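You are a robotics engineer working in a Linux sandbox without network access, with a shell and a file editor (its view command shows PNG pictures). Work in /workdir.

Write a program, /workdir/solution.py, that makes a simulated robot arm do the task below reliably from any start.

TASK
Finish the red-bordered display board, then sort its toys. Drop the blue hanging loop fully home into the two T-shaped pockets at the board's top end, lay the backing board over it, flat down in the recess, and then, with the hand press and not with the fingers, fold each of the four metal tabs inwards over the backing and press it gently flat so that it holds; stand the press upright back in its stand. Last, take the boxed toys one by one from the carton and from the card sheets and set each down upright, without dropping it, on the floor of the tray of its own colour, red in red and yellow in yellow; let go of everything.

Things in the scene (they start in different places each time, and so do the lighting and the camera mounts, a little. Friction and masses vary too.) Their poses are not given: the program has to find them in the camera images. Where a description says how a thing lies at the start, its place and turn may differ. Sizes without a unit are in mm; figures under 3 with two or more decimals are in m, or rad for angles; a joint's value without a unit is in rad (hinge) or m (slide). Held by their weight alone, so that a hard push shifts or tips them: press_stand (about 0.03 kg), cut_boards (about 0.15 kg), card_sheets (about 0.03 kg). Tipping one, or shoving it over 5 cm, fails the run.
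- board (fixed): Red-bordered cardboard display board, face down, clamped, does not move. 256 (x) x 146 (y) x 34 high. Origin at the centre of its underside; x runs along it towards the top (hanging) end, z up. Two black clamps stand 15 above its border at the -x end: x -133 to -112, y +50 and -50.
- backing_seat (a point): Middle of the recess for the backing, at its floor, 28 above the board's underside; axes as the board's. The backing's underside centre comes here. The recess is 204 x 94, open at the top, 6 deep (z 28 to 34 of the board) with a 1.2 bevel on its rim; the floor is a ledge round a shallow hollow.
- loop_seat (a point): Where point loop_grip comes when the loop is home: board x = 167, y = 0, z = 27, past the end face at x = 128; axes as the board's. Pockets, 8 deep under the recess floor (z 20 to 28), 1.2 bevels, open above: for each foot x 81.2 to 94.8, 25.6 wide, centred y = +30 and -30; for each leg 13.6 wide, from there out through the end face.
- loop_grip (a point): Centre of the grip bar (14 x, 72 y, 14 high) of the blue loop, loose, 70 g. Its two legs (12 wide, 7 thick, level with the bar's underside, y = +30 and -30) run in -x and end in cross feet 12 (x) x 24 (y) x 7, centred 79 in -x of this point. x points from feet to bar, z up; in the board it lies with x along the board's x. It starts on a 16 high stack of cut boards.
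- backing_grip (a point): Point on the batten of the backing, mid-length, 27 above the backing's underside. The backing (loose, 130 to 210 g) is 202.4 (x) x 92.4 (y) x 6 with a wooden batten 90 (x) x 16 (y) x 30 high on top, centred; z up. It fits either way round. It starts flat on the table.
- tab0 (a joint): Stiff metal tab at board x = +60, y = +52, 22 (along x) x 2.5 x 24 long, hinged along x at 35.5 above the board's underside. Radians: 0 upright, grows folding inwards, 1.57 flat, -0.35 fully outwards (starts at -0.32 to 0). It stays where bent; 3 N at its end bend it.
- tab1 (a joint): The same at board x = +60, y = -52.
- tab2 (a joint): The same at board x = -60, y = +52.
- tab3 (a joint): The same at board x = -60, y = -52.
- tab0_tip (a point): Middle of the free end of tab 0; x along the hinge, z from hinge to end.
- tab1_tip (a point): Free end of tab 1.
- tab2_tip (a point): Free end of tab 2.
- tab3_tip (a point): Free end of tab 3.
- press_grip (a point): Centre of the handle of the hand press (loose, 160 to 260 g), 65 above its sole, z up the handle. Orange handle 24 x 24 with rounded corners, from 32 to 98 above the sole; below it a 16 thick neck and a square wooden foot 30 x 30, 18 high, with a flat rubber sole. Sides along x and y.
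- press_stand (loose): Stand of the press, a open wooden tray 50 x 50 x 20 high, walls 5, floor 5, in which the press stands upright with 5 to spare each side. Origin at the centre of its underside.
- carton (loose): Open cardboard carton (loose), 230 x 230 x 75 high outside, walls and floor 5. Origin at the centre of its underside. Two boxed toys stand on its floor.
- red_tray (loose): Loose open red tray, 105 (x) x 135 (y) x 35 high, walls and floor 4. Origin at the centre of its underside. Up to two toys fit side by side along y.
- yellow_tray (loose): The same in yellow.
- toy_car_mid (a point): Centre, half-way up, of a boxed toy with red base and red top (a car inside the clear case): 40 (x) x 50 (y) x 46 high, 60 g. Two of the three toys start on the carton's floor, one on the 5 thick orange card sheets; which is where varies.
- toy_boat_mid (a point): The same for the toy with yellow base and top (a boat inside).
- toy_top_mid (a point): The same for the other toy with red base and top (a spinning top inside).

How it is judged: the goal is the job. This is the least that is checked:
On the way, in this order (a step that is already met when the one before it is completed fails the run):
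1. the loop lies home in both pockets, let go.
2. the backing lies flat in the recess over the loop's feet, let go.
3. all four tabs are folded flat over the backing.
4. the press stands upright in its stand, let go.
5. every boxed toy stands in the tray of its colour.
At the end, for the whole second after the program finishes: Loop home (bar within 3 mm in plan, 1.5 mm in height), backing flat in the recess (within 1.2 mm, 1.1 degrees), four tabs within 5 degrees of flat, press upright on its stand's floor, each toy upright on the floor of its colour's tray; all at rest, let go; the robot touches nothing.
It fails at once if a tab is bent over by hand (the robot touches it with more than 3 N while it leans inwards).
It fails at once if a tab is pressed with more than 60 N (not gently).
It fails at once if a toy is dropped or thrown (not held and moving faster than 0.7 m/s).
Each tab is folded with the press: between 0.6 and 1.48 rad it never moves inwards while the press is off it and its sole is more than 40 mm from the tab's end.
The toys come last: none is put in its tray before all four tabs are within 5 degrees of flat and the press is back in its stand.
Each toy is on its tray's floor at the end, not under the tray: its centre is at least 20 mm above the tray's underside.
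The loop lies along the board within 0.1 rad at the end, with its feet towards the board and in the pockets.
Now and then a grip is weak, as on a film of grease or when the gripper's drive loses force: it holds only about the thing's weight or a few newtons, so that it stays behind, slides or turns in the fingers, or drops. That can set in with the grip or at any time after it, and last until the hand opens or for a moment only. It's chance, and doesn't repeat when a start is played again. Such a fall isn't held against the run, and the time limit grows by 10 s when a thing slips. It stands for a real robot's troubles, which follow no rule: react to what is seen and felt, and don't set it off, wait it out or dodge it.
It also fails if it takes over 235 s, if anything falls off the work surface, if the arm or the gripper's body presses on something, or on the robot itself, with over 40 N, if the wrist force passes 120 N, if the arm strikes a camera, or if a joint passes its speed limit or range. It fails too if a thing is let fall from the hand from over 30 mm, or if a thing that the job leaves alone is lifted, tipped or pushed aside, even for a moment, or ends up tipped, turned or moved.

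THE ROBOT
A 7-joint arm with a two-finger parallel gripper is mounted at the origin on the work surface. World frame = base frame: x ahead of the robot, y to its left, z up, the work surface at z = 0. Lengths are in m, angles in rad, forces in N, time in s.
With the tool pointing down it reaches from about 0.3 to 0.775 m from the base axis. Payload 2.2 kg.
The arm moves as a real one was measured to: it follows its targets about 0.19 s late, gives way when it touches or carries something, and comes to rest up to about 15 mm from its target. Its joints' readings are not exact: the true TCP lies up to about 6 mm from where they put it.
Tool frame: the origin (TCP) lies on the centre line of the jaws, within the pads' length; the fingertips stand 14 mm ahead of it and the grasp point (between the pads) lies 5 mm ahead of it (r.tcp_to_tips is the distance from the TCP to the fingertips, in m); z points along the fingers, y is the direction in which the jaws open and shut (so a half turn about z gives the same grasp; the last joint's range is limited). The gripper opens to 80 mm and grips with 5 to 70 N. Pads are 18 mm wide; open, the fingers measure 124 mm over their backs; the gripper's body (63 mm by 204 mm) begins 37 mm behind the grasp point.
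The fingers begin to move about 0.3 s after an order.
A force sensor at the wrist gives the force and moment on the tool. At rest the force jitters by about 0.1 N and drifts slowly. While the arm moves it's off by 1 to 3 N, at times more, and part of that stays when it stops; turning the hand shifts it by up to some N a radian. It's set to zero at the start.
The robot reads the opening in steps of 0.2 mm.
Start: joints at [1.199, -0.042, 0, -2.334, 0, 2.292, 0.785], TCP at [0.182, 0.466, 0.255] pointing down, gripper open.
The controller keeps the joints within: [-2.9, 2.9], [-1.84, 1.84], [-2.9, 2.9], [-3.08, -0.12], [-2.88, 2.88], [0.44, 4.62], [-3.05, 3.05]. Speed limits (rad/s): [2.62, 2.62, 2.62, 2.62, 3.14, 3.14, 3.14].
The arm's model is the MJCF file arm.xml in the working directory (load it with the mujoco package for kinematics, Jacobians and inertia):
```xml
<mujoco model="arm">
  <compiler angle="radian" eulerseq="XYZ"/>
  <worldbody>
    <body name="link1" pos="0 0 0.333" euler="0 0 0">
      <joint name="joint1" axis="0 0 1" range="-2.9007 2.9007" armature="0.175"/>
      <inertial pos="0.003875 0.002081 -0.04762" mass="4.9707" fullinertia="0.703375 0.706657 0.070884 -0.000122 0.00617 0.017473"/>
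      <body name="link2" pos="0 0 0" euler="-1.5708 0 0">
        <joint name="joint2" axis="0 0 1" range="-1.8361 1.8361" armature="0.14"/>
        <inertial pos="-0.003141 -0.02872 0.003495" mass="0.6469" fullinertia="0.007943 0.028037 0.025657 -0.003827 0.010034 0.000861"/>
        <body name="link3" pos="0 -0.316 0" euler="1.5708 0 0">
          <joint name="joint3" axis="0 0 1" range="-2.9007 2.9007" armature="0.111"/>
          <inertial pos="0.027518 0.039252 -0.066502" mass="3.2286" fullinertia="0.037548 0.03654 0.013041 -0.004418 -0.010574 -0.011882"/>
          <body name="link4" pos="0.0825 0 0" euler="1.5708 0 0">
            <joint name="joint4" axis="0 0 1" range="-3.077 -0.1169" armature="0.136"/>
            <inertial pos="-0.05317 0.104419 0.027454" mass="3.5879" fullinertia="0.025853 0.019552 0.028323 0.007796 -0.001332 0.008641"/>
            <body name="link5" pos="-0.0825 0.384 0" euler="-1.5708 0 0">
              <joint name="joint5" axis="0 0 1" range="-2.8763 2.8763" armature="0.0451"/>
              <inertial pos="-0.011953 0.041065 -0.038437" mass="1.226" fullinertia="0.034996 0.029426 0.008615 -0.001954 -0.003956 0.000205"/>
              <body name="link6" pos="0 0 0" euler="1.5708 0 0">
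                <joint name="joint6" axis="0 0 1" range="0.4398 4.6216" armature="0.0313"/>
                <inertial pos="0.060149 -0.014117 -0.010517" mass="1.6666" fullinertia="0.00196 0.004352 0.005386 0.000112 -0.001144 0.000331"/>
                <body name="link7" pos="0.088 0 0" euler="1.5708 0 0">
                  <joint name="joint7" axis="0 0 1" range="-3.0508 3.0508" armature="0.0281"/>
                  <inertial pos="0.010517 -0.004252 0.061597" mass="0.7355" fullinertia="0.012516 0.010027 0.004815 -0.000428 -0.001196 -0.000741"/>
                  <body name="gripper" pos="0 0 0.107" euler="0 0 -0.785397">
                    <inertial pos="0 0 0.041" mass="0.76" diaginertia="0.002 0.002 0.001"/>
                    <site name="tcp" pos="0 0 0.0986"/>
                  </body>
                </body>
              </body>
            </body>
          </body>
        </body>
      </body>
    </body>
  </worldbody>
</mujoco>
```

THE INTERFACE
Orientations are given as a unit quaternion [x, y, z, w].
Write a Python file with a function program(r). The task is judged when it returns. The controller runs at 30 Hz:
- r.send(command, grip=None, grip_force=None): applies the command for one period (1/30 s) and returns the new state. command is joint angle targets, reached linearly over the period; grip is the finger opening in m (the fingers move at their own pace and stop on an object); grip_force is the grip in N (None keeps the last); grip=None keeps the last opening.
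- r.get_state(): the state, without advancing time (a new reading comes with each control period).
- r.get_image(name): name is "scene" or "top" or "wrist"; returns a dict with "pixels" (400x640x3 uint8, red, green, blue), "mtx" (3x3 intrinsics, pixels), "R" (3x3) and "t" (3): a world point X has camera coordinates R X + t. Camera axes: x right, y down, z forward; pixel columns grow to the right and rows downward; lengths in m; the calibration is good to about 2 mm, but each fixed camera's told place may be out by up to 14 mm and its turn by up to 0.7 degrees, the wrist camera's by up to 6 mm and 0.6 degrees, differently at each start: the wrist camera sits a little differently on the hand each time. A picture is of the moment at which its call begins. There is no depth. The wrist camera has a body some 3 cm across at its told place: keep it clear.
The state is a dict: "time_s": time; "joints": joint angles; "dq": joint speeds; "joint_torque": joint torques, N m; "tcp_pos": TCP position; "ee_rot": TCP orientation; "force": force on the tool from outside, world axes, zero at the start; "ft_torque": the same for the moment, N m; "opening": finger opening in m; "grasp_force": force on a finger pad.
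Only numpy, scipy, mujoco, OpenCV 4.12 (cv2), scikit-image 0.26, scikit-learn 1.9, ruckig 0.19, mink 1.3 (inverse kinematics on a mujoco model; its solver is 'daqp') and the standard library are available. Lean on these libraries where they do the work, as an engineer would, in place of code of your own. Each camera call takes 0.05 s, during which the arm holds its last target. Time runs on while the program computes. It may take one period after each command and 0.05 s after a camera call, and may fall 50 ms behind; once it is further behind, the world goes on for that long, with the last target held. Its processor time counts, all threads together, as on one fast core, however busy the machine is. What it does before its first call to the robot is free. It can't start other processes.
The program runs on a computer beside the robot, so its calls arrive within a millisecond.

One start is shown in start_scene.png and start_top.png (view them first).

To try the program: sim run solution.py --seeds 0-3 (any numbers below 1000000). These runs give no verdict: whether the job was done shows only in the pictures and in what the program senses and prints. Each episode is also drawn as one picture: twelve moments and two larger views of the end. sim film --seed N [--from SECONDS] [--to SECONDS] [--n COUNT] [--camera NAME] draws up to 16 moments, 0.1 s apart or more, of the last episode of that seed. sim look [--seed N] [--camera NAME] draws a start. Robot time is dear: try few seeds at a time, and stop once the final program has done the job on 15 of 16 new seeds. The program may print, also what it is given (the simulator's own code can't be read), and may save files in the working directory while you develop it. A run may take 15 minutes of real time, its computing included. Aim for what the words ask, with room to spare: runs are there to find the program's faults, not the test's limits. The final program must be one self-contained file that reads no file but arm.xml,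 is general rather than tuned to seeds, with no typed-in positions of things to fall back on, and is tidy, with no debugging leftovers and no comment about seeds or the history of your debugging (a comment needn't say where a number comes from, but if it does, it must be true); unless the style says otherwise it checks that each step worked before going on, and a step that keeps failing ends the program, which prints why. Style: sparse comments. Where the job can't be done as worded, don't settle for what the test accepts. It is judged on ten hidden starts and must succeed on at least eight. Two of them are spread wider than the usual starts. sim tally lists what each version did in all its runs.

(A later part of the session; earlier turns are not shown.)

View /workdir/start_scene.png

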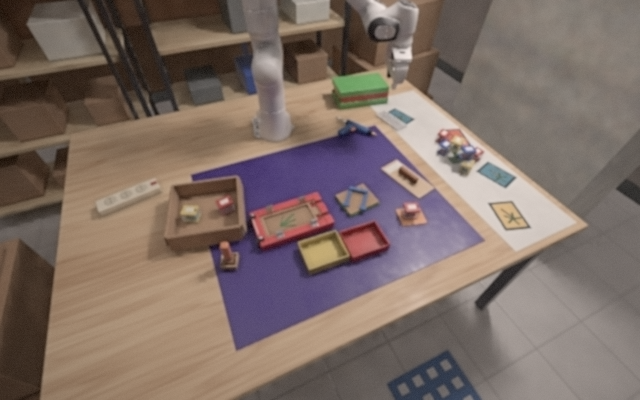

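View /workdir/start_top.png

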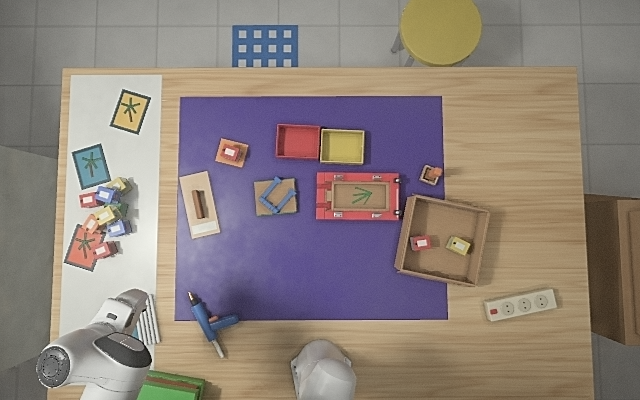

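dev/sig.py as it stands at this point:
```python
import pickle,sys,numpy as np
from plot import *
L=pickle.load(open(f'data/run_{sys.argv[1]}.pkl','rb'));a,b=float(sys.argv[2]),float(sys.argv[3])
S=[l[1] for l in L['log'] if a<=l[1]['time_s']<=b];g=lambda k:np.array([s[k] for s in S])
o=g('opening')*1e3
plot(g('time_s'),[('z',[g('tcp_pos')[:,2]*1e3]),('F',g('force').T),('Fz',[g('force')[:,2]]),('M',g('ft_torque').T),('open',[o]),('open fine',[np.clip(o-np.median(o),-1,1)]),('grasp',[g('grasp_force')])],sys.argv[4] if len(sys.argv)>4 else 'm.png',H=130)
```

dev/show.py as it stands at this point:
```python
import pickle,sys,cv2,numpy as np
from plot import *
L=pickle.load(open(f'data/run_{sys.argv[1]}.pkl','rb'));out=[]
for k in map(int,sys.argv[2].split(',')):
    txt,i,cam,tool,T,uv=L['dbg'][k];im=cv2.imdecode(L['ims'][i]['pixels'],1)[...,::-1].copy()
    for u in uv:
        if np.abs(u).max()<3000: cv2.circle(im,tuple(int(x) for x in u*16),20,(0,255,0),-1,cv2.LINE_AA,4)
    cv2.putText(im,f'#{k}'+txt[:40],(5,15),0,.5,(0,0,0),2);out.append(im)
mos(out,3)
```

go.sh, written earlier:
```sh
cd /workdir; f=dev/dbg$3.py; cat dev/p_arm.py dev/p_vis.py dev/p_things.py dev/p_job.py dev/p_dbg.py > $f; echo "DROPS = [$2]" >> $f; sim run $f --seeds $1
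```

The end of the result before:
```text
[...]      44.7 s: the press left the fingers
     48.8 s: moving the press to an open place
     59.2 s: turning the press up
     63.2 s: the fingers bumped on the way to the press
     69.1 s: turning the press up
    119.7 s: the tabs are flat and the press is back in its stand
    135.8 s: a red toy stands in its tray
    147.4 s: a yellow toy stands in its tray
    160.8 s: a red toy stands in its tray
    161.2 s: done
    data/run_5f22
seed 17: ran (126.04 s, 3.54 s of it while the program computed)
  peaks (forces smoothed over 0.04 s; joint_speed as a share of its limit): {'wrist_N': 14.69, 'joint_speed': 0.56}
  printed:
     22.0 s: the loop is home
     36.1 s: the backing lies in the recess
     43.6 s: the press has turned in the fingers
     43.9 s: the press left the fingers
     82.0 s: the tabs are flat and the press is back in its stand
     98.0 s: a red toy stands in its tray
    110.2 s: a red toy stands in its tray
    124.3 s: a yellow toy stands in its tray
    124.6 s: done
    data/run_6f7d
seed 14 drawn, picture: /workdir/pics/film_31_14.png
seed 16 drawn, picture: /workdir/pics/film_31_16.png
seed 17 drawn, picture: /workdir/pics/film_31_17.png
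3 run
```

```bash
cd /workdir; head -22 data/run_c167.txt | cut -c1-130; python dev/sig.py c167 12 30; python dev/show.py c167 0,1,2 ; mv m.png m2.png;  python dev/sig.py c167 12 30
```

View /workdir/m.png

```text
  10.1 cal 5 0.162 [ -0.02   1.36   1.04  -1.53   7.22 -11.62  -5.31  -1.98  -3.03   1.25  -0.2    3.45  -1.49   0.72   4.37   3.5
  11.8 refine loop 0.994 [0.64 1.96 0.  ] #0
  15.5 closed loop 0.750 6.048
  15.5 >> the fingers missed the loop
  20.1 fallen [0.88]
  20.1 relocate loop 0.875 [663.93 245.24  22.75] [ 0. -0.  1.] #1
  20.1 relocate loop 0.875 [663.93 245.24  22.75] [ 0. -0.  1.] #2
  23.4 closed loop 13.750 50.000
  23.4 baseline -0.673 0.283 [-0.07  0.08 -0.51] #3
  23.9 inspect loop 6.784 1.204 0.271 4.670 SLID #4
  23.9 >> the grip on the loop is weak
  25.0 lower [ 0.61 -0.14 -5.77] -0.016
  27.6 refine loop 0.968 [0.55 1.08 0.  ] #5
  29.9 closed loop 13.750 49.975
  29.9 baseline -0.663 0.284 [ 0.24 -0.19 -0.59] #6
  30.4 inspect loop 0.248 1.017 0.980 49.977  #7
  31.1 inspect loop 0.096 0.988 0.995 49.976  #8
  32.7 inspect loop 0.420 0.707 0.948 49.977  #9
  33.5 inspect loop -0.039 0.795 0.996 49.976  #10
  35.3 lower [ 0.33 -0.99 -1.49] 2.725
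  37.3 confirm loop 0.859 [ 1.62  0.57 -1.65] 1.167 #11
  37.3 >> the loop is home
```

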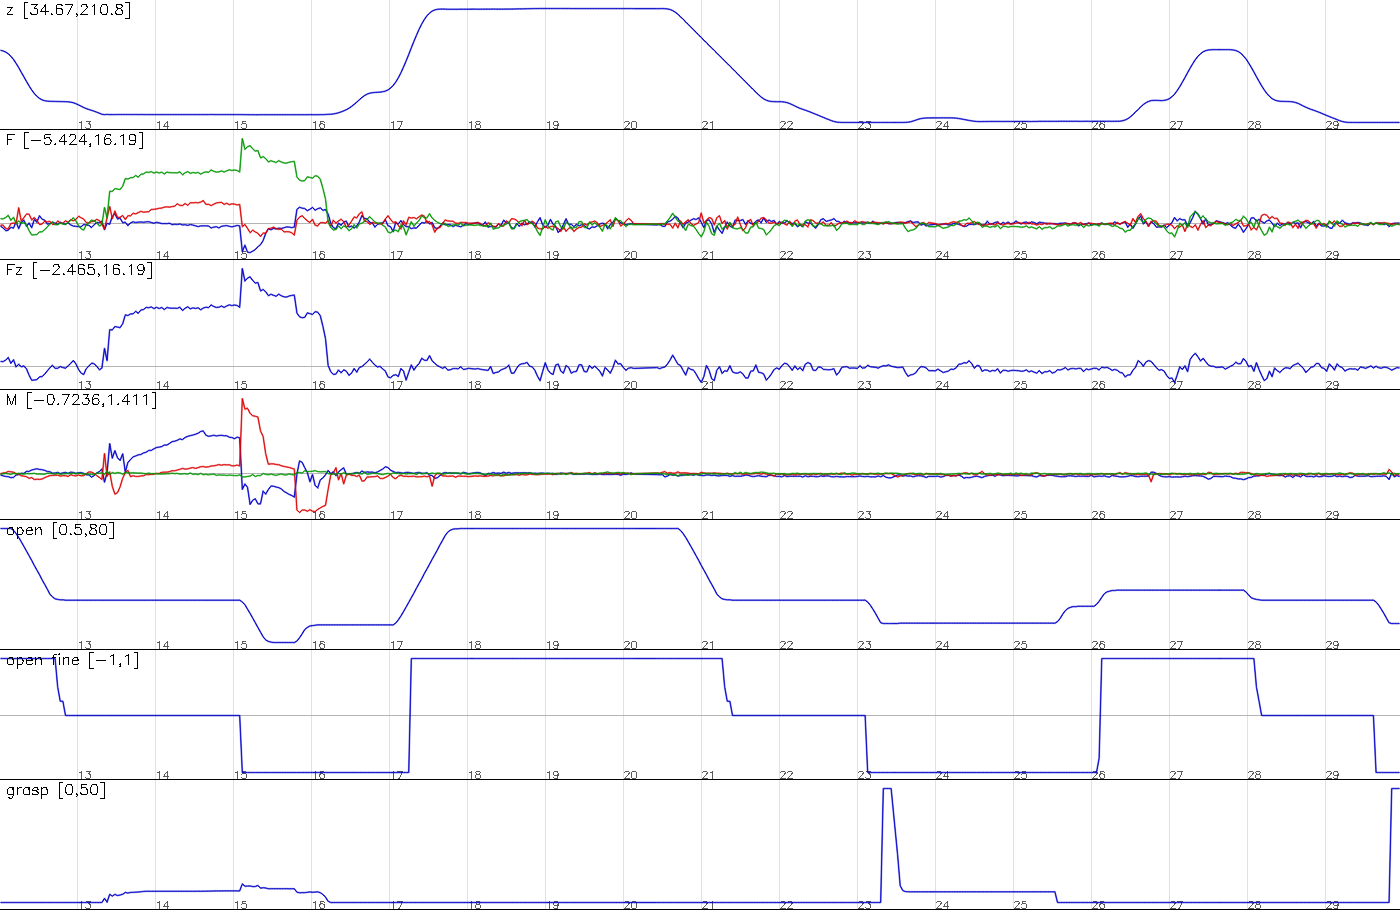

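```bash
cd /workdir; cat dev/p_arm.py dev/p_job.py
```

```bash
cd /workdir; cat dev/p_vis.py dev/p_things.py
```

```bash
cd /workdir; cat dev/p_dbg.py dev/go.sh dev/sig.py; head -60 data/run_c167.txt; sim tally
```

```text
from itertools import product

import cv2
import mink
import mujoco
import numpy as np
from ruckig import ControlInterface, InputParameter, OutputParameter, Result, Ruckig, Synchronization
from scipy.interpolate import RegularGridInterpolator
from scipy.ndimage import map_coordinates
from scipy.optimize import least_squares
from scipy.spatial.distance import cdist
from scipy.spatial.transform import Rotation

cv2.setNumThreads(1)
DT = 1 / 30
MM = 1e-3
GRIP, TIGHT_GRIP = 50.0, 70.0
UP = np.array([0.0, 0.0, 1.0])
FLIP = np.diag([1.0, -1.0, -1.0, 1.0])


class Failure(Exception):
    """A step cannot be completed."""


class Mishap(Exception):
    """An attempt went wrong in a way that a fresh grip may mend."""


# ---------------------------------------------------------------- frames

def frame(p=(0, 0, 0), rotvec=(0, 0, 0)):
    T = np.eye(4)
    T[:3, :3] = cv2.Rodrigues(np.array(rotvec, float))[0]
    T[:3, 3] = p
    return T


def flat(x, y, z, yaw=0.0):
    return frame((x, y, z), (0, 0, yaw))


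def inv(T):
    return np.linalg.inv(T)


def apply(T, points):
    return np.asarray(points) @ T[:3, :3].T + T[:3, 3]


def raised(T, dz):
    return frame(dz * UP) @ T


def yaw_of(T):
    return np.arctan2(T[1, 0], T[0, 0])


def tilt_of(T):
    return np.arccos(np.clip(T[2, 2], -1, 1))


def angle_of(T):
    return np.arccos(np.clip((np.trace(T[:3, :3]) - 1) / 2, -1, 1))


def wrap(a, period=2 * np.pi):
    return (a + period / 2) % period - period / 2


def hand(p, yaw, tilt=(0, 0)):
    """Pose of a tool that points down, tilted about its level axes."""
    return flat(*p, yaw) @ frame(rotvec=(*tilt, 0)) @ FLIP


# ---------------------------------------------------------------- arm

class Arm:
    """Cartesian motion on top of the robot's soft joint servo, with its lag and friction compensated."""

    KQ = np.diag([40.0, 30, 50, 25, 35, 25, 10])
    KX = np.diag([400.0] * 3 + [15.0] * 3)
    DQ = np.diag([5.6, 7.3, 5.5, 5.5, 3.7, 1.9, 1.2])
    DX = np.diag([37.0] * 3 + [2.0] * 3)
    FRICTION = np.array([0.75, 1.15, 0.75, 0.75, 0.85, 0.8, 0.33])
    UNMODELLED_MASS, TOP_SPEED, REACH = 0.1, 1.9, 0.795
    LOW = np.array([-2.85, -1.8, -2.85, -3.03, -2.83, 0.49, -3.0])
    HIGH = np.array([2.85, 1.8, 2.85, -0.17, 2.83, 4.57, 3.0])

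    def __init__(self, robot):
        self.robot = robot
        self.model = mujoco.MjModel.from_xml_path("arm.xml")
        self.data = mujoco.MjData(self.model)
        self.config = mink.Configuration(self.model)
        self.pose_task = mink.FrameTask("tcp", "site", 1.0, 0.5)
        self.elbow = mink.PostureTask(self.model, [0, 0, 0.05, 0, 0, 0, 0])
        self.elbow.set_target(np.zeros(7))
        self.planner, self.plan, self.out = Ruckig(6, DT), InputParameter(6), OutputParameter(6)
        self.plan.synchronization = Synchronization.Phase
        self.offsets = np.zeros(7)
        self.integral = np.zeros(7)
        self.payload = 0.0
        self.push = np.zeros(3)
        self.soft = False
        self.watch = None
        self.grip, self.grip_force = 0.08, GRIP
        self.state = robot.get_state()
        self.refs = [np.array(self.state["joints"])] * 6
        self.rebase()

    def fk(self, q):
        self.data.qpos[:] = q
        mujoco.mj_kinematics(self.model, self.data)
        T = np.eye(4)
        T[:3, :3], T[:3, 3] = self.data.site_xmat[0].reshape(3, 3), self.data.site_xpos[0]
        return T

    def ik(self, T, q):
        self.config.update(q + self.offsets)
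        self.pose_task.set_target(mink.SE3.from_matrix(T))
        for _ in range(2):
            v = mink.solve_ik(self.config, [self.pose_task, self.elbow], 1.0, "daqp", damping=1e-6, limits=[])
            self.config.integrate_inplace(v / max(1.0, np.abs(v).max() / 0.4), 1.0)
        return self.config.q - self.offsets

    @property
    def pose(self):
        return self.fk(self.state["joints"] + self.offsets)

    @property
    def goal(self):
        x = self.plan.current_position
        return hand(x[:3], x[3], x[4:])

    @property
    def time(self):
        return self.state["time_s"]

    @staticmethod
    def coordinates(T):
        """Position, yaw (unwrapped to the last joint's range) and tilt of a tool pose."""
        x, y, z, w = Rotation.from_matrix((T @ FLIP)[:3, :3]).as_quat()
        middle = np.arctan2(T[1, 3], T[0, 3]) + np.pi / 4
        yaw = middle + wrap(2 * np.arctan2(z, w) - middle)
        tilt = cv2.Rodrigues((flat(0, 0, 0, -yaw) @ T @ FLIP)[:3, :3].copy())[0].ravel()
        return np.r_[T[:3, 3], yaw, tilt[:2]]

    def rebase(self):
        """Restart the plan, at rest, from the last joint reference."""
        self.plan.current_position = self.coordinates(self.fk(self.refs[-1] + self.offsets))
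        self.plan.current_velocity = self.plan.current_acceleration = [0.0] * 6
        self.plan.target_position = self.plan.current_position

    def servo(self, ref):
        r = self.refs = self.refs[1:] + [ref]
        q = self.state["joints"]
        self.fk(q)
        mujoco.mj_comPos(self.model, self.data)
        mujoco.mj_makeM(self.model, self.data)
        J = np.zeros((6, 7))
        mujoco.mj_jac(self.model, self.data, J[:3], J[3:], self.data.xpos[-1].copy(), self.model.nbody - 1)
        stiffness = self.KQ + J.T @ self.KX @ J
        v, inertial = (r[5] - r[3]) / (2 * DT), np.zeros(7)
        mujoco.mj_mulM(self.model, self.data, inertial, (r[5] - 2 * r[4] + r[3]) / DT ** 2)
        torque = (self.DQ + J.T @ self.DX @ J) @ v + inertial
        # The joints follow a command two periods late.
        error = r[1] - q
        if self.soft:
            direction = np.clip(v / 0.004, -1, 1)
        else:
            ahead = error - 0.08 * (self.state["dq"] - (r[2] - r[0]) / (2 * DT))
            direction = np.clip(v / 0.004 + ahead / 0.0006, -1, 1)
            self.integral += 2.5 * DT * stiffness @ np.clip(error, -0.004, 0.004)
            self.integral = np.clip(self.integral, -2.5 * self.FRICTION, 2.5 * self.FRICTION)
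        torque += self.FRICTION * direction + self.integral
        mujoco.mj_jacSite(self.model, self.data, J[:3], None, 0)
        torque += J[:3].T @ (self.push + 9.81 * (self.UNMODELLED_MASS + self.payload) * UP)
        command = np.clip(r[4] + np.linalg.solve(stiffness, torque), self.LOW, self.HIGH)
        self.state = self.robot.send(command, grip=self.grip, grip_force=self.grip_force)
        if self.watch:
            self.watch()

    def tick(self):
        result = self.planner.update(self.plan, self.out)
        self.out.pass_to_input(self.plan)
        step = self.ik(self.goal, self.refs[-1]) - self.refs[-1]
        excess = max(1.0, np.abs(step).max() / (self.TOP_SPEED * DT))
        self.servo(self.refs[-1] + step / excess)
        return result != Result.Working and excess == 1

    def move(self, T, speed=0.45, accel=1.2, blend=0.0, until=None):
        """Go to T; hand over to the next move within `blend` of it; return True if `until` ended the move."""
        target = self.coordinates(T)
        target[:2] *= min(1, self.REACH / np.hypot(*target[:2]))
        self.plan.target_position = target
        self.plan.max_velocity = [speed] * 3 + [1.3, 0.6, 0.6]
        self.plan.max_acceleration = [accel] * 3 + [3 * accel, 2 * accel, 2 * accel]
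        self.plan.max_jerk = [7.0] * 3 + [25.0] * 3
        while not self.tick():
            if until and until():
                self.halt()
                return True
            left = np.subtract(self.plan.target_position, self.plan.current_position)
            if np.linalg.norm(left * [1, 1, 1, 0.1, 0.1, 0.1]) < blend:
                break
        return False

    def halt(self):
        """Make the measured position the reference, and stop pushing."""
        self.refs = [np.array(self.state["joints"])] * 6
        self.soft, self.push, self.integral = False, np.zeros(3), np.zeros(7)
        self.rebase()

    def brake(self):
        self.plan.control_interface, self.plan.max_acceleration = ControlInterface.Velocity, [2.0] * 3 + [5.0] * 3
        self.plan.max_jerk = [20.0] * 3 + [50.0] * 3
        while not self.tick():
            pass
        self.plan.control_interface = ControlInterface.Position
        self.rebase()

    def wait(self, seconds):
        for _ in range(round(seconds / DT)):
            self.tick()

    def settle(self, tolerance=0.5 * MM, timeout=1.2):
        for _ in range(round(timeout / DT)):
            self.tick()
            miss = inv(self.goal) @ self.pose
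            if max(np.linalg.norm(miss[:3, 3]), 0.1 * angle_of(miss)) < tolerance and np.abs(self.state["dq"]).max() < 0.01:
                break

    def mean_force(self, periods=4):
        readings = []
        for _ in range(periods):
            self.tick()
            readings.append(self.state["force"])
        return np.mean(readings, 0)

    def bear_down(self, force, seconds):
        """Go limp about the reference and ramp the downward push to `force`; a force of 0 ends that."""
        self.soft = True
        for self.push in np.linspace(self.push, -force * UP, round(seconds / DT) + 1)[1:]:
            self.tick()
        if force == 0:
            self.halt()

    def fingers(self, opening):
        """Move the fingers and wait until they arrive or stop."""
        self.grip, recent = opening, []
        while len(recent) < 75:
            self.tick()
            recent.append(self.state["opening"])
            if abs(recent[-1] - opening) < MM or (len(recent) > 14 and np.ptp(recent[-4:]) < 0.3 * MM):
                break


# ---------------------------------------------------------------- hand and eye

PADS = 5 * MM
HAND_BOXES = [block(63, 204, -90, -32), block(100, 100, -230, -90)]


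def finger_boxes(opening):
    half = opening / MM / 2
    return [box for s in (1, -1)
            for box in (block(20, 15, -3, 14, 0, s * (half + 7.5)), block(22, 23, -35, -3, 0, s * (half + 11.5)))]


def cloud(box):
    """Points about a centimetre apart on the bottom and top of a box."""
    axes = [np.linspace(lo, hi, 2 + int((hi - lo) / 0.012)) for lo, hi in box.T[:2]] + [box[:, 2]]
    return np.stack(np.meshgrid(*axes), -1).reshape(-1, 3)


def grasp(z, yaw):
    """Tool pose in a thing's frame that puts the middle of the pads z (mm) above its origin."""
    return hand((z * MM + PADS) * UP, yaw)


def aimed(point, jaws, approach):
    """Tool pose with the middle of the pads at a point, for given directions of the jaws and the fingers."""
    approach = approach - jaws * (approach @ jaws)
    approach /= np.linalg.norm(approach)
    T = frame(point - PADS * approach)
    T[:3, :3] = np.c_[np.cross(jaws, approach), jaws, approach]
    return T


def upward_axis(T):
    """The thing's own axis that points most nearly up."""
    k = np.abs(T[2, :3]).argmax()
    return np.eye(3)[k] * np.sign(T[2, k])


def levelled(T, axis):
    """The rotation of T, turned the shortest way to make the thing's own `axis` point up."""
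    out = np.eye(4)
    out[:3, :3] = Rotation.align_vectors(UP, T[:3, :3] @ axis)[0].as_matrix() @ T[:3, :3]
    return out


class Handler:
    """Seeing, moving, taking and setting down, and getting back a thing that has slipped."""

    def __init__(self, robot):
        self.robot, self.arm = robot, Arm(robot)
        self.mount = inv(self.arm.pose) @ told_camera(robot.get_image("wrist"))
        overhead = robot.get_image("top")
        self.scene = Scene(View(overhead, told_camera(overhead)))
        self.held, self.faltered, self.in_view = None, False, False
        self.in_hand = self.as_taken = self.source = None
        self.width = self.slid = self.baseline = self.clarity = 0.0
        self.arm.watch = self.feel

    def say(self, text):
        print(f"{self.arm.time:5.1f} s: {text}")

    # ------------------------------------------------------------ seeing

    def snap(self):
        state = self.arm.state = self.robot.get_state()
        tool = self.arm.pose
        view = View(self.robot.get_image("wrist"), tool @ self.mount, state["joints"], tool)
        view.hide(tool, finger_boxes(state["opening"]))
        return view

    def look(self, point, distance, yaw=None, tilt=(0, 0)):
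        yaw = self.arm.plan.current_position[3] if yaw is None else yaw
        T = hand((0, 0, 0), yaw, tilt)
        T[:3, 3] = point - apply(T @ self.mount, (0, 0, distance))
        T[:2, 3] *= np.clip(np.hypot(*T[:2, 3]), 0.28, 0.73) / np.hypot(*T[:2, 3])
        if not self.reachable(T):
            T = T @ flat(0, 0, 0, 0.4 * np.sign(self.twist(T)))
        self.travel(T)
        self.arm.settle(1.5 * MM, 0.4)
        return self.snap()

    def calibrate(self):
        """Find the joint offsets, the wrist camera's mount and the board together, from five views of the board."""
        arm, board = self.arm, self.scene.board
        rough, along, seen = board.pose, yaw_of(board.pose), []
        across = wrap(along - np.pi / 2, np.pi)
        for distance, turn, tilt in ((0.34, 1.57, (0, 0)), (0.23, 1.1, (0, 0.25)), (0.27, 0, (0.35, 0)),
                                     (0.25, 0, (-0.3, -0.2)), (0.25, -1.5, (0, 0))):
            view = self.look(apply(board.pose, 0.034 * UP), distance, across + turn, tilt)
            guess = detect(view, board, board.pose[:2, 3] + grid(0.04, 0.04, 0.008), flat(0, 0, 0, along), 0.1)[0]
            pose = fit([view], board.shape, guess, (8, 8, 8, 1.5, 1.5, 3), reaches=(12, 8, 4, 3, 2))
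            if agreement(view, board.shape, pose) > 0.6:
                seen.append((view, match_edges(view, board.shape, pose, 2)))
                board.pose = flat(*pose[:2, 3], 0, yaw_of(pose))
        if len(seen) < 4:
            raise Failure("the wrist camera does not show the board clearly")
        prior = np.r_[[0.004] * 4, [0.008] * 3, [0.003] * 3, [0.006] * 3, 0.02, 0.02, 0.05]

        def unpack(x):
            x = x * prior
            return x[:7], self.mount @ frame(x[7:10], x[10:13]), board.pose @ flat(x[13], x[14], 0, x[15])

        def errors(x):
            offsets, mount, pose = unpack(x)
            return np.concatenate([misfit(v, pose, m, arm.fk(v.joints + offsets) @ mount) for v, m in seen])

        x = least_squares(lambda x: np.r_[0.3 * errors(x), x], np.zeros(16), method="lm").x
        x = least_squares(lambda x: np.r_[0.5 * robust(2 * errors(x)), x], x, method="lm", ftol=1e-5).x
        DBG('cal', len(seen), np.median(np.abs(errors(x))), x * prior * 1e3)
        if np.median(np.abs(errors(x))) > 1:
            raise Failure("the views of the board do not agree")
        arm.offsets, self.mount, board.pose = unpack(x)
        arm.rebase()
        for thing in self.scene.things[1:] + self.scene.cards[1:]:
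            thing.pose = frame((board.pose - rough)[:3, 3]) @ thing.pose

    def refine(self, view, thing, around=0.02, turn=0.35, least=0.42):
        """Update the pose of a thing that stands about where it is thought to; returns whether it was seen clearly."""
        spots = thing.pose[:2, 3] + grid(around, around, thing.shape.grain)
< truncated lines 377-650 >
...e) < 0.98
            if not self.quarter_turn(thing):
                self.move_into_open(thing)
            if leaned or tilt_of(thing.pose) < 0.17:
                self.arm.grip = 0.08
                self.relocate(thing, 0.04)
        raise Failure(f"cannot stand the {thing.name} upright")

    def quarter_turn(self, thing):
        """Turn a lying thing a quarter turn towards upright with a tilted hand, if its place allows that."""
        T, up = thing.pose, upward_axis(thing.pose)
        point = apply(T, 68 * MM * UP if thing is self.scene.press else thing.middle)
        if T[2, :3] @ up < 0.98 or not 0.32 < np.hypot(*point[:2]) < 0.6:
            return False
        for jaws in (s * np.eye(3)[k] for k in (0, 1) for s in (1, -1) if not up[k]):
            new_up = UP if up[2] == 0 else np.cross(jaws, up)
            tool = aimed(point + 5 * MM * UP, T[:3, :3] @ jaws, -T[:3, :3] @ (up + new_up))
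            width = np.ptp(thing.boxes[-1], axis=0) @ np.abs(jaws)
            if tool[:2, 1] @ point[:2] > 0.85 * np.hypot(*point[:2]) and self.clash([tool], width + 0.02, skip=thing) < 0:
                self.say(f"turning the {thing.name} up")
                self.take(thing, tool, width, 0.02)
                self.move_to(self.resting(thing, levelled(T, new_up), self.free_spot(thing)))
                return True
        return False

    def move_into_open(self, thing):
        """Take a lying or leaning thing from above and lay it in an open place, ready for a quarter turn."""
        T, up = thing.pose, upward_axis(thing.pose)
        if thing is self.scene.press:
            holds = [(z, k, 0.03 if z < 18 else 0.024, lift) for z in (44, 58, 72, 86, 10) for k in (0, 1) for lift in (2, 7)]
        else:
            holds = [(23, k, width, lift) for k, width in enumerate((0.04, 0.05, 0.046)) for lift in (3, 9, 14, 19)]
        own = apply(T, np.vstack([cloud(box) for box in thing.boxes]))
        options = []
        for (z, k, width, lift), sign, lean, spare in product(holds, (1, -1), (0, 0.45, -0.45), (0.02, 0.01)):
            jaws = sign * T[:3, k]
            tool = aimed(apply(T, z * MM * UP) + lift * MM * UP, jaws, lean * np.cross(jaws, UP) - UP)
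            local = apply(inv(tool), own)
            if abs(jaws[2]) < 0.72 and not np.any((np.abs(local[:, 0]) < 0.034) & (local[:, 2] < -0.03)):
                cost = 0.1 * lift - 50 * spare + 3 * abs(lean) + 6 * abs(jaws[2]) + 0.3 * self.effort(tool) + (z < 18)
                options.append((cost, tool, width, spare))
        tightest = 8 * MM
        choice = None
        for _, *option in sorted(options, key=lambda option: option[0]):
            rise = self.clash(option[:1], option[1] + option[2], skip=thing, margin=2 * MM)
            if rise < tightest:
                tightest, choice = rise, option
            if rise < -0.5 * MM:
                break
        if not choice:
            raise Failure(f"the {thing.name} lies where the hand cannot get at it")
        tool, width, spare = choice
        self.say(f"moving the {thing.name} to an open place")
        self.take(thing, tool, width, spare)
        # With its top pointing clockwise round the base, the thing is next taken with the camera on the high side.
        spot, turned = self.free_spot(thing), levelled(T, up)
        lead = turned[:2, 0 if up[2] else 2]
        turn = np.arctan2(spot[1], spot[0]) - np.pi / 2 - np.arctan2(lead[1], lead[0])
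        poses = [self.resting(thing, flat(0, 0, 0, turn + a) @ turned, spot) for a in (0, np.pi)]
        self.move_to(poses[0] if self.reachable(self.tool_for(poses[0])) else poses[1])

    def move_to(self, pose):
        self.carry(pose)
        self.glide(raised(self.tool_for(pose), 0.008), 0.1)
        self.lower(pose, 4, 0.006)
        thing = self.held
        self.release(0.02)
        thing.pose = pose
        self.glide(self.arm.goal @ frame(-0.05 * UP), 0.1)

    def persist(self, thing, attempt):
        """Run `attempt` until it works, getting the thing back after each mishap."""
        for tries in range(6):
            try:
                return attempt(tries > 0 and self.recover(thing))
            except Mishap as mishap:
                self.say(mishap)
        raise Failure(f"six attempts with the {thing.name} went wrong")


# ---------------------------------------------------------------- the job

class Job(Handler):
    def __init__(self, robot):
        super().__init__(robot)
        self.tabs_up = sorted(TABS, key=lambda tab: (tab[0], -tab[0] * tab[1]))

    def best_grip(self, thing, grips, opening):
        """Of the grips (in the thing's frame, best first), the one that is clear of other things and easy to reach."""
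        def cost(k):
            tool = thing.pose @ grips[k]
            return self.effort(tool) + 4 * (k // 2) + 2e4 * max(0, self.clash([tool], opening, skip=thing))
        return grips[min(range(len(grips)), key=cost)]

    def confirm(self, thing, home, distance, yaw, plan, height):
        """Check in the picture that a thing lies at `home`, within the given distances (mm)."""
        views = []
        for turn in (0, 0.9):
            view = self.look(apply(home, thing.middle), distance, yaw + turn)
            views.append(view)
            pose = fit(views, thing.shape, home, (3, 3, 2, 1, 1, 2), frame(apply(home, thing.middle)))
            miss = (apply(pose, thing.middle) - apply(home, thing.middle)) / MM
            share = agreement(view, thing.shape, pose)
            DBG('confirm', thing.name, share, miss, np.degrees(angle_of(inv(home) @ pose)), view=view, shape=thing.shape, T=pose)
            if share > 0.42 and np.hypot(*miss[:2]) < plan and abs(miss[2]) < height and angle_of(inv(home) @ pose) < 0.08:
                thing.pose = home
                return
        raise Mishap(f"the {thing.name} is not in its place")

    def place_loop(self, located):
        loop, home = self.scene.loop, self.scene.board.pose @ LOOP_SEAT
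        grip = self.best_grip(loop, [grasp(z, a) for z in (4, 7) for a in (np.pi / 2, -np.pi / 2)], 0.03)
        if not located:
            self.sight(loop, 0.21, yaw_of(loop.pose @ grip))
        if not self.reachable(home @ grip):
            grip = grip @ flat(0, 0, 0, np.pi)
        self.take(loop, loop.pose @ grip, 0.014)
        self.carry(home)
        self.seat(home, 0.017, 6, 3 * MM)
        self.release()
        self.confirm(loop, home, 0.2, yaw_of(self.arm.goal), 2, 3)

    def place_backing(self, located):
        backing, board = self.scene.backing, self.scene.board
        # The camera should face the label, whose edge shows the backing's place in the hand.
        grip = grasp(23, np.pi if self.reachable(backing.pose @ grasp(23, np.pi)) else 0)
        if not located:
            self.sight(backing, 0.31, yaw_of(backing.pose @ grip))
        self.take(backing, backing.pose @ grip, 0.016)
        home = min((board.pose @ BACKING_SEAT @ flat(0, 0, 0, a) for a in (0, np.pi)),
                   key=lambda pose: self.effort(self.tool_for(pose)))
        self.carry(home)
        self.seat(home, 0.01, 10, 2 * MM)
        self.release()
        self.confirm(backing, home, 0.24, wrap(yaw_of(home) - np.pi / 2, np.pi), 1.6, 3)

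    def parking_place(self, thing):
        if thing is not self.scene.press:
            return super().parking_place(thing)
        ends = apply(self.scene.board.pose, [(0.085, 0, 0), (-0.085, 0, 0)])[:, :2]
        return min(ends, key=lambda end: np.linalg.norm(end - self.arm.goal[:2, 3])), 0.034

    def fold(self, x, y, turn):
        """Sweep the press's foot over a tab from outside, then press the tab flat."""
        arm = self.arm

        def sole(out, up):
            return self.scene.board.pose @ flat(x * MM, np.sign(y) * out * MM, up * MM, turn)

        def check_grip():
            self.inspect()
            if self.weak or abs(self.slid) > 2 * MM:
                raise Mishap("the press is slipping")

        self.travel(self.tool_for(sole(81, 52)))
        check_grip()
        self.glide(self.tool_for(sole(81, 52)), 0.12)
        for out, up, speed in ((66, 51, 0.06), (50, 48, 0.04), (39, 44, 0.04), (36, 41, 0.03)):
            self.glide(self.tool_for(sole(out, up)), speed, 1.5 * MM if out > 36 else 0)
        height, force = self.lower(sole(36, PRESSED_TAB), 19)
        check_grip()
        if abs(height) > 1.7 * MM or force < 7:
            raise Mishap("a tab did not go flat")

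    def awkward(self, tool):
        """Cost of a tool pose on the upright press: turning, collisions, and the carton's wall hiding the foot."""
        hidden = self.scene.carton.gap(apply(tool, (0.04, 0, 0))) < 0.01
        return self.effort(tool) + 5 * hidden + 2e4 * max(0, self.clash([tool], 0.04, skip=self.scene.press))

    def use_press(self, located):
        press, stand, board = self.scene.press, self.scene.stand, self.scene.board
        if stand.gap(press.centre) > 0:
            empty = make_stand(with_press=False)
            empty.pose = stand.pose
            self.sight(empty, 0.24, around=0.04, turn=np.pi / 4, least=0.6)
            stand.pose = empty.pose
        else:
            self.sight(stand, 0.24, turn=np.pi / 4)
            press.pose = press.pose if located else raised(stand.pose, press.rest)
        self.take(press, min((press.pose @ grasp(67, k * np.pi / 2) for k in range(4)), key=self.awkward), 0.024)
        # The jaws close along the direction of the push, so that the press cannot swing.
        turn = yaw_of(inv(self.in_hand))
        turn = min((-turn, np.pi - turn), key=lambda a: self.effort(self.tool_for(board.pose @ flat(0, 0, 0, a))))
        while self.tabs_up:
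            self.fold(*self.tabs_up[0], turn)
            self.tabs_up.pop(0)
        place = min((flat(0, 0, press.rest, k * np.pi / 2) for k in range(4)),
                    key=lambda T: self.awkward(self.tool_for(stand.pose @ T)))
        self.carry(stand.pose @ place)
        self.seat(stand.pose @ place, 0.02, 6, 6 * MM)
        self.release()
        self.confirm(stand, stand.pose, 0.24, yaw_of(self.arm.goal), 4, 5)

    def find_toys(self, holder, count, distance, colours):
        """The toys standing on a holder, out of the colours still missing; none unless all of them show."""
        half = holder.boxes[0][1, 0] - 0.02 if count > 1 else 0.04
        spots = grid(half, half, 0.005)
        spots = apply(holder.pose, np.c_[spots, np.zeros(len(spots))])[:, :2]
        for turn in (0, 1.2, -1.2):
            view = self.look(holder.centre, distance, wrap(yaw_of(holder.pose), np.pi / 2) + turn)
            left, free, toys = list(colours), spots, []
            for _ in range(count):
                options = [make_toy(colour) for colour in set(left)]
                for toy in options:
                    toy.pose, toy.score = detect(view, toy, free)
                DBG('toys', [(t.name, round(t.score, 2)) for t in options])
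                toys.append(max(options, key=lambda option: option.score))
                left.remove(toys[-1].colour)
                free = free[toys[-1].gap(free) > 0.02]
            if min(toy.score for toy in toys) > 0.55:
                self.scene.things += toys
                if count > 1:
                    self.refine(view, holder, 0.015, 0.1, 0.35)
                return toys
        return []

    def plan_toy(self, toy, share):
        """A grip and a place in the tray for which the hand is clear at both ends, leaving room for one more if `share`."""
        tray, best = self.scene.trays[toy.colour], (np.inf,)
        grips = [(grasp(z, a + b), width) for a, width in ((np.pi / 2, 0.04), (0, 0.05)) for z in (38, 41.5) for b in (0, np.pi)]
        grips = [(1e3 * max(0, self.clash([toy.pose @ g], w + 0.016, skip=toy) + 2 * MM) + 0.3 * (k // 2)
                  + 0.05 * self.effort(toy.pose @ g), g, w) for k, (g, w) in enumerate(grips)]
        for grip_cost, grip, width in sorted(grips, key=lambda option: option[0]):
            def blocked(place):
                tool = raised(tray.pose @ place @ grip, 2 * MM)
                return 1e3 * max(0, self.clash([tool], width + 0.01, (toy, inv(grip))))

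            places = [(0.02 * abs(x) + 0.5 * (k % 2) + 0.2 * (y != 0), x, y, k * np.pi / 2) for k in range(4) for x in (0, 14, -14)
                      for y in [0] * (not share) + [29 + 3 * (k % 2), -29 - 3 * (k % 2)]]
            for cost, x, y, yaw in sorted(places):
                place = flat(x * MM, y * MM, 4 * MM, yaw)
                cost += grip_cost + 0.05 * (abs(self.twist(tray.pose @ place @ grip) - self.twist(toy.pose @ grip))
                                            + 100 * (not self.reachable(tray.pose @ place @ grip)))
                if cost < best[0]:
                    cost += blocked(place) + (blocked(flat(x * MM, -y * MM, 4 * MM, yaw)) if share else 0)
                    best = min(best, (cost, grip, width, place), key=lambda option: option[0])
        DBG('plan', best[0], best[2], best[1][2, 3], best[3][:2, 3] * 1e3, yaw_of(best[3]))
        return best[1:]

    def place_toy(self, toy, share, located):
        tray = self.scene.trays[toy.colour]
        if located:
            self.sight(tray, 0.25)
        grip, width, place = self.plan_toy(toy, share)
        if not located:
            self.sight(toy, 0.18, yaw_of(toy.pose @ grip), around=0.01, turn=0.2)
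        self.take(toy, toy.pose @ grip, width)
        self.carry(tray.pose @ place)
        self.seat(tray.pose @ place, 0.008, 5, 6 * MM)
        self.release(0.01)
        self.confirm(toy, toy.pose, 0.22, yaw_of(self.arm.goal), 5, 8)

    def sort_toys(self):
        scene, missing = self.scene, [RED, RED, YELLOW]
        for tray in scene.trays.values():
            self.sight(tray, 0.25, 0)
        for holders, count, distance in (([scene.carton], 2, 0.34), (scene.cards, 1, 0.22)):
            toys = next(filter(None, (self.find_toys(holder, count, distance, missing) for holder in holders)), None)
            if not toys:
                raise Failure(f"cannot find the toys of the {holders[0].name}")
            if holders is scene.cards:
                scene.card.boxes = [block(75, 90, 0, 5)]
            for toy in toys:
                missing.remove(toy.colour)
                self.persist(toy, lambda located: self.place_toy(toy, toy.colour in missing, located))
                self.say(f"a {toy.name} stands in its tray")

    def run(self):
        self.calibrate()
        self.persist(self.scene.loop, self.place_loop)
        self.say("the loop is home")
        self.persist(self.scene.backing, self.place_backing)
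        self.say("the backing lies in the recess")
        self.persist(self.scene.press, self.use_press)
        self.say("the tabs are flat and the press is back in its stand")
        self.sort_toys()
        self.arm.wait(0.3)
        self.say("done")


def program(r):
    try:
        Job(r).run()
    except (Failure, Mishap) as reason:
        print(f"stopped: {reason}")
```

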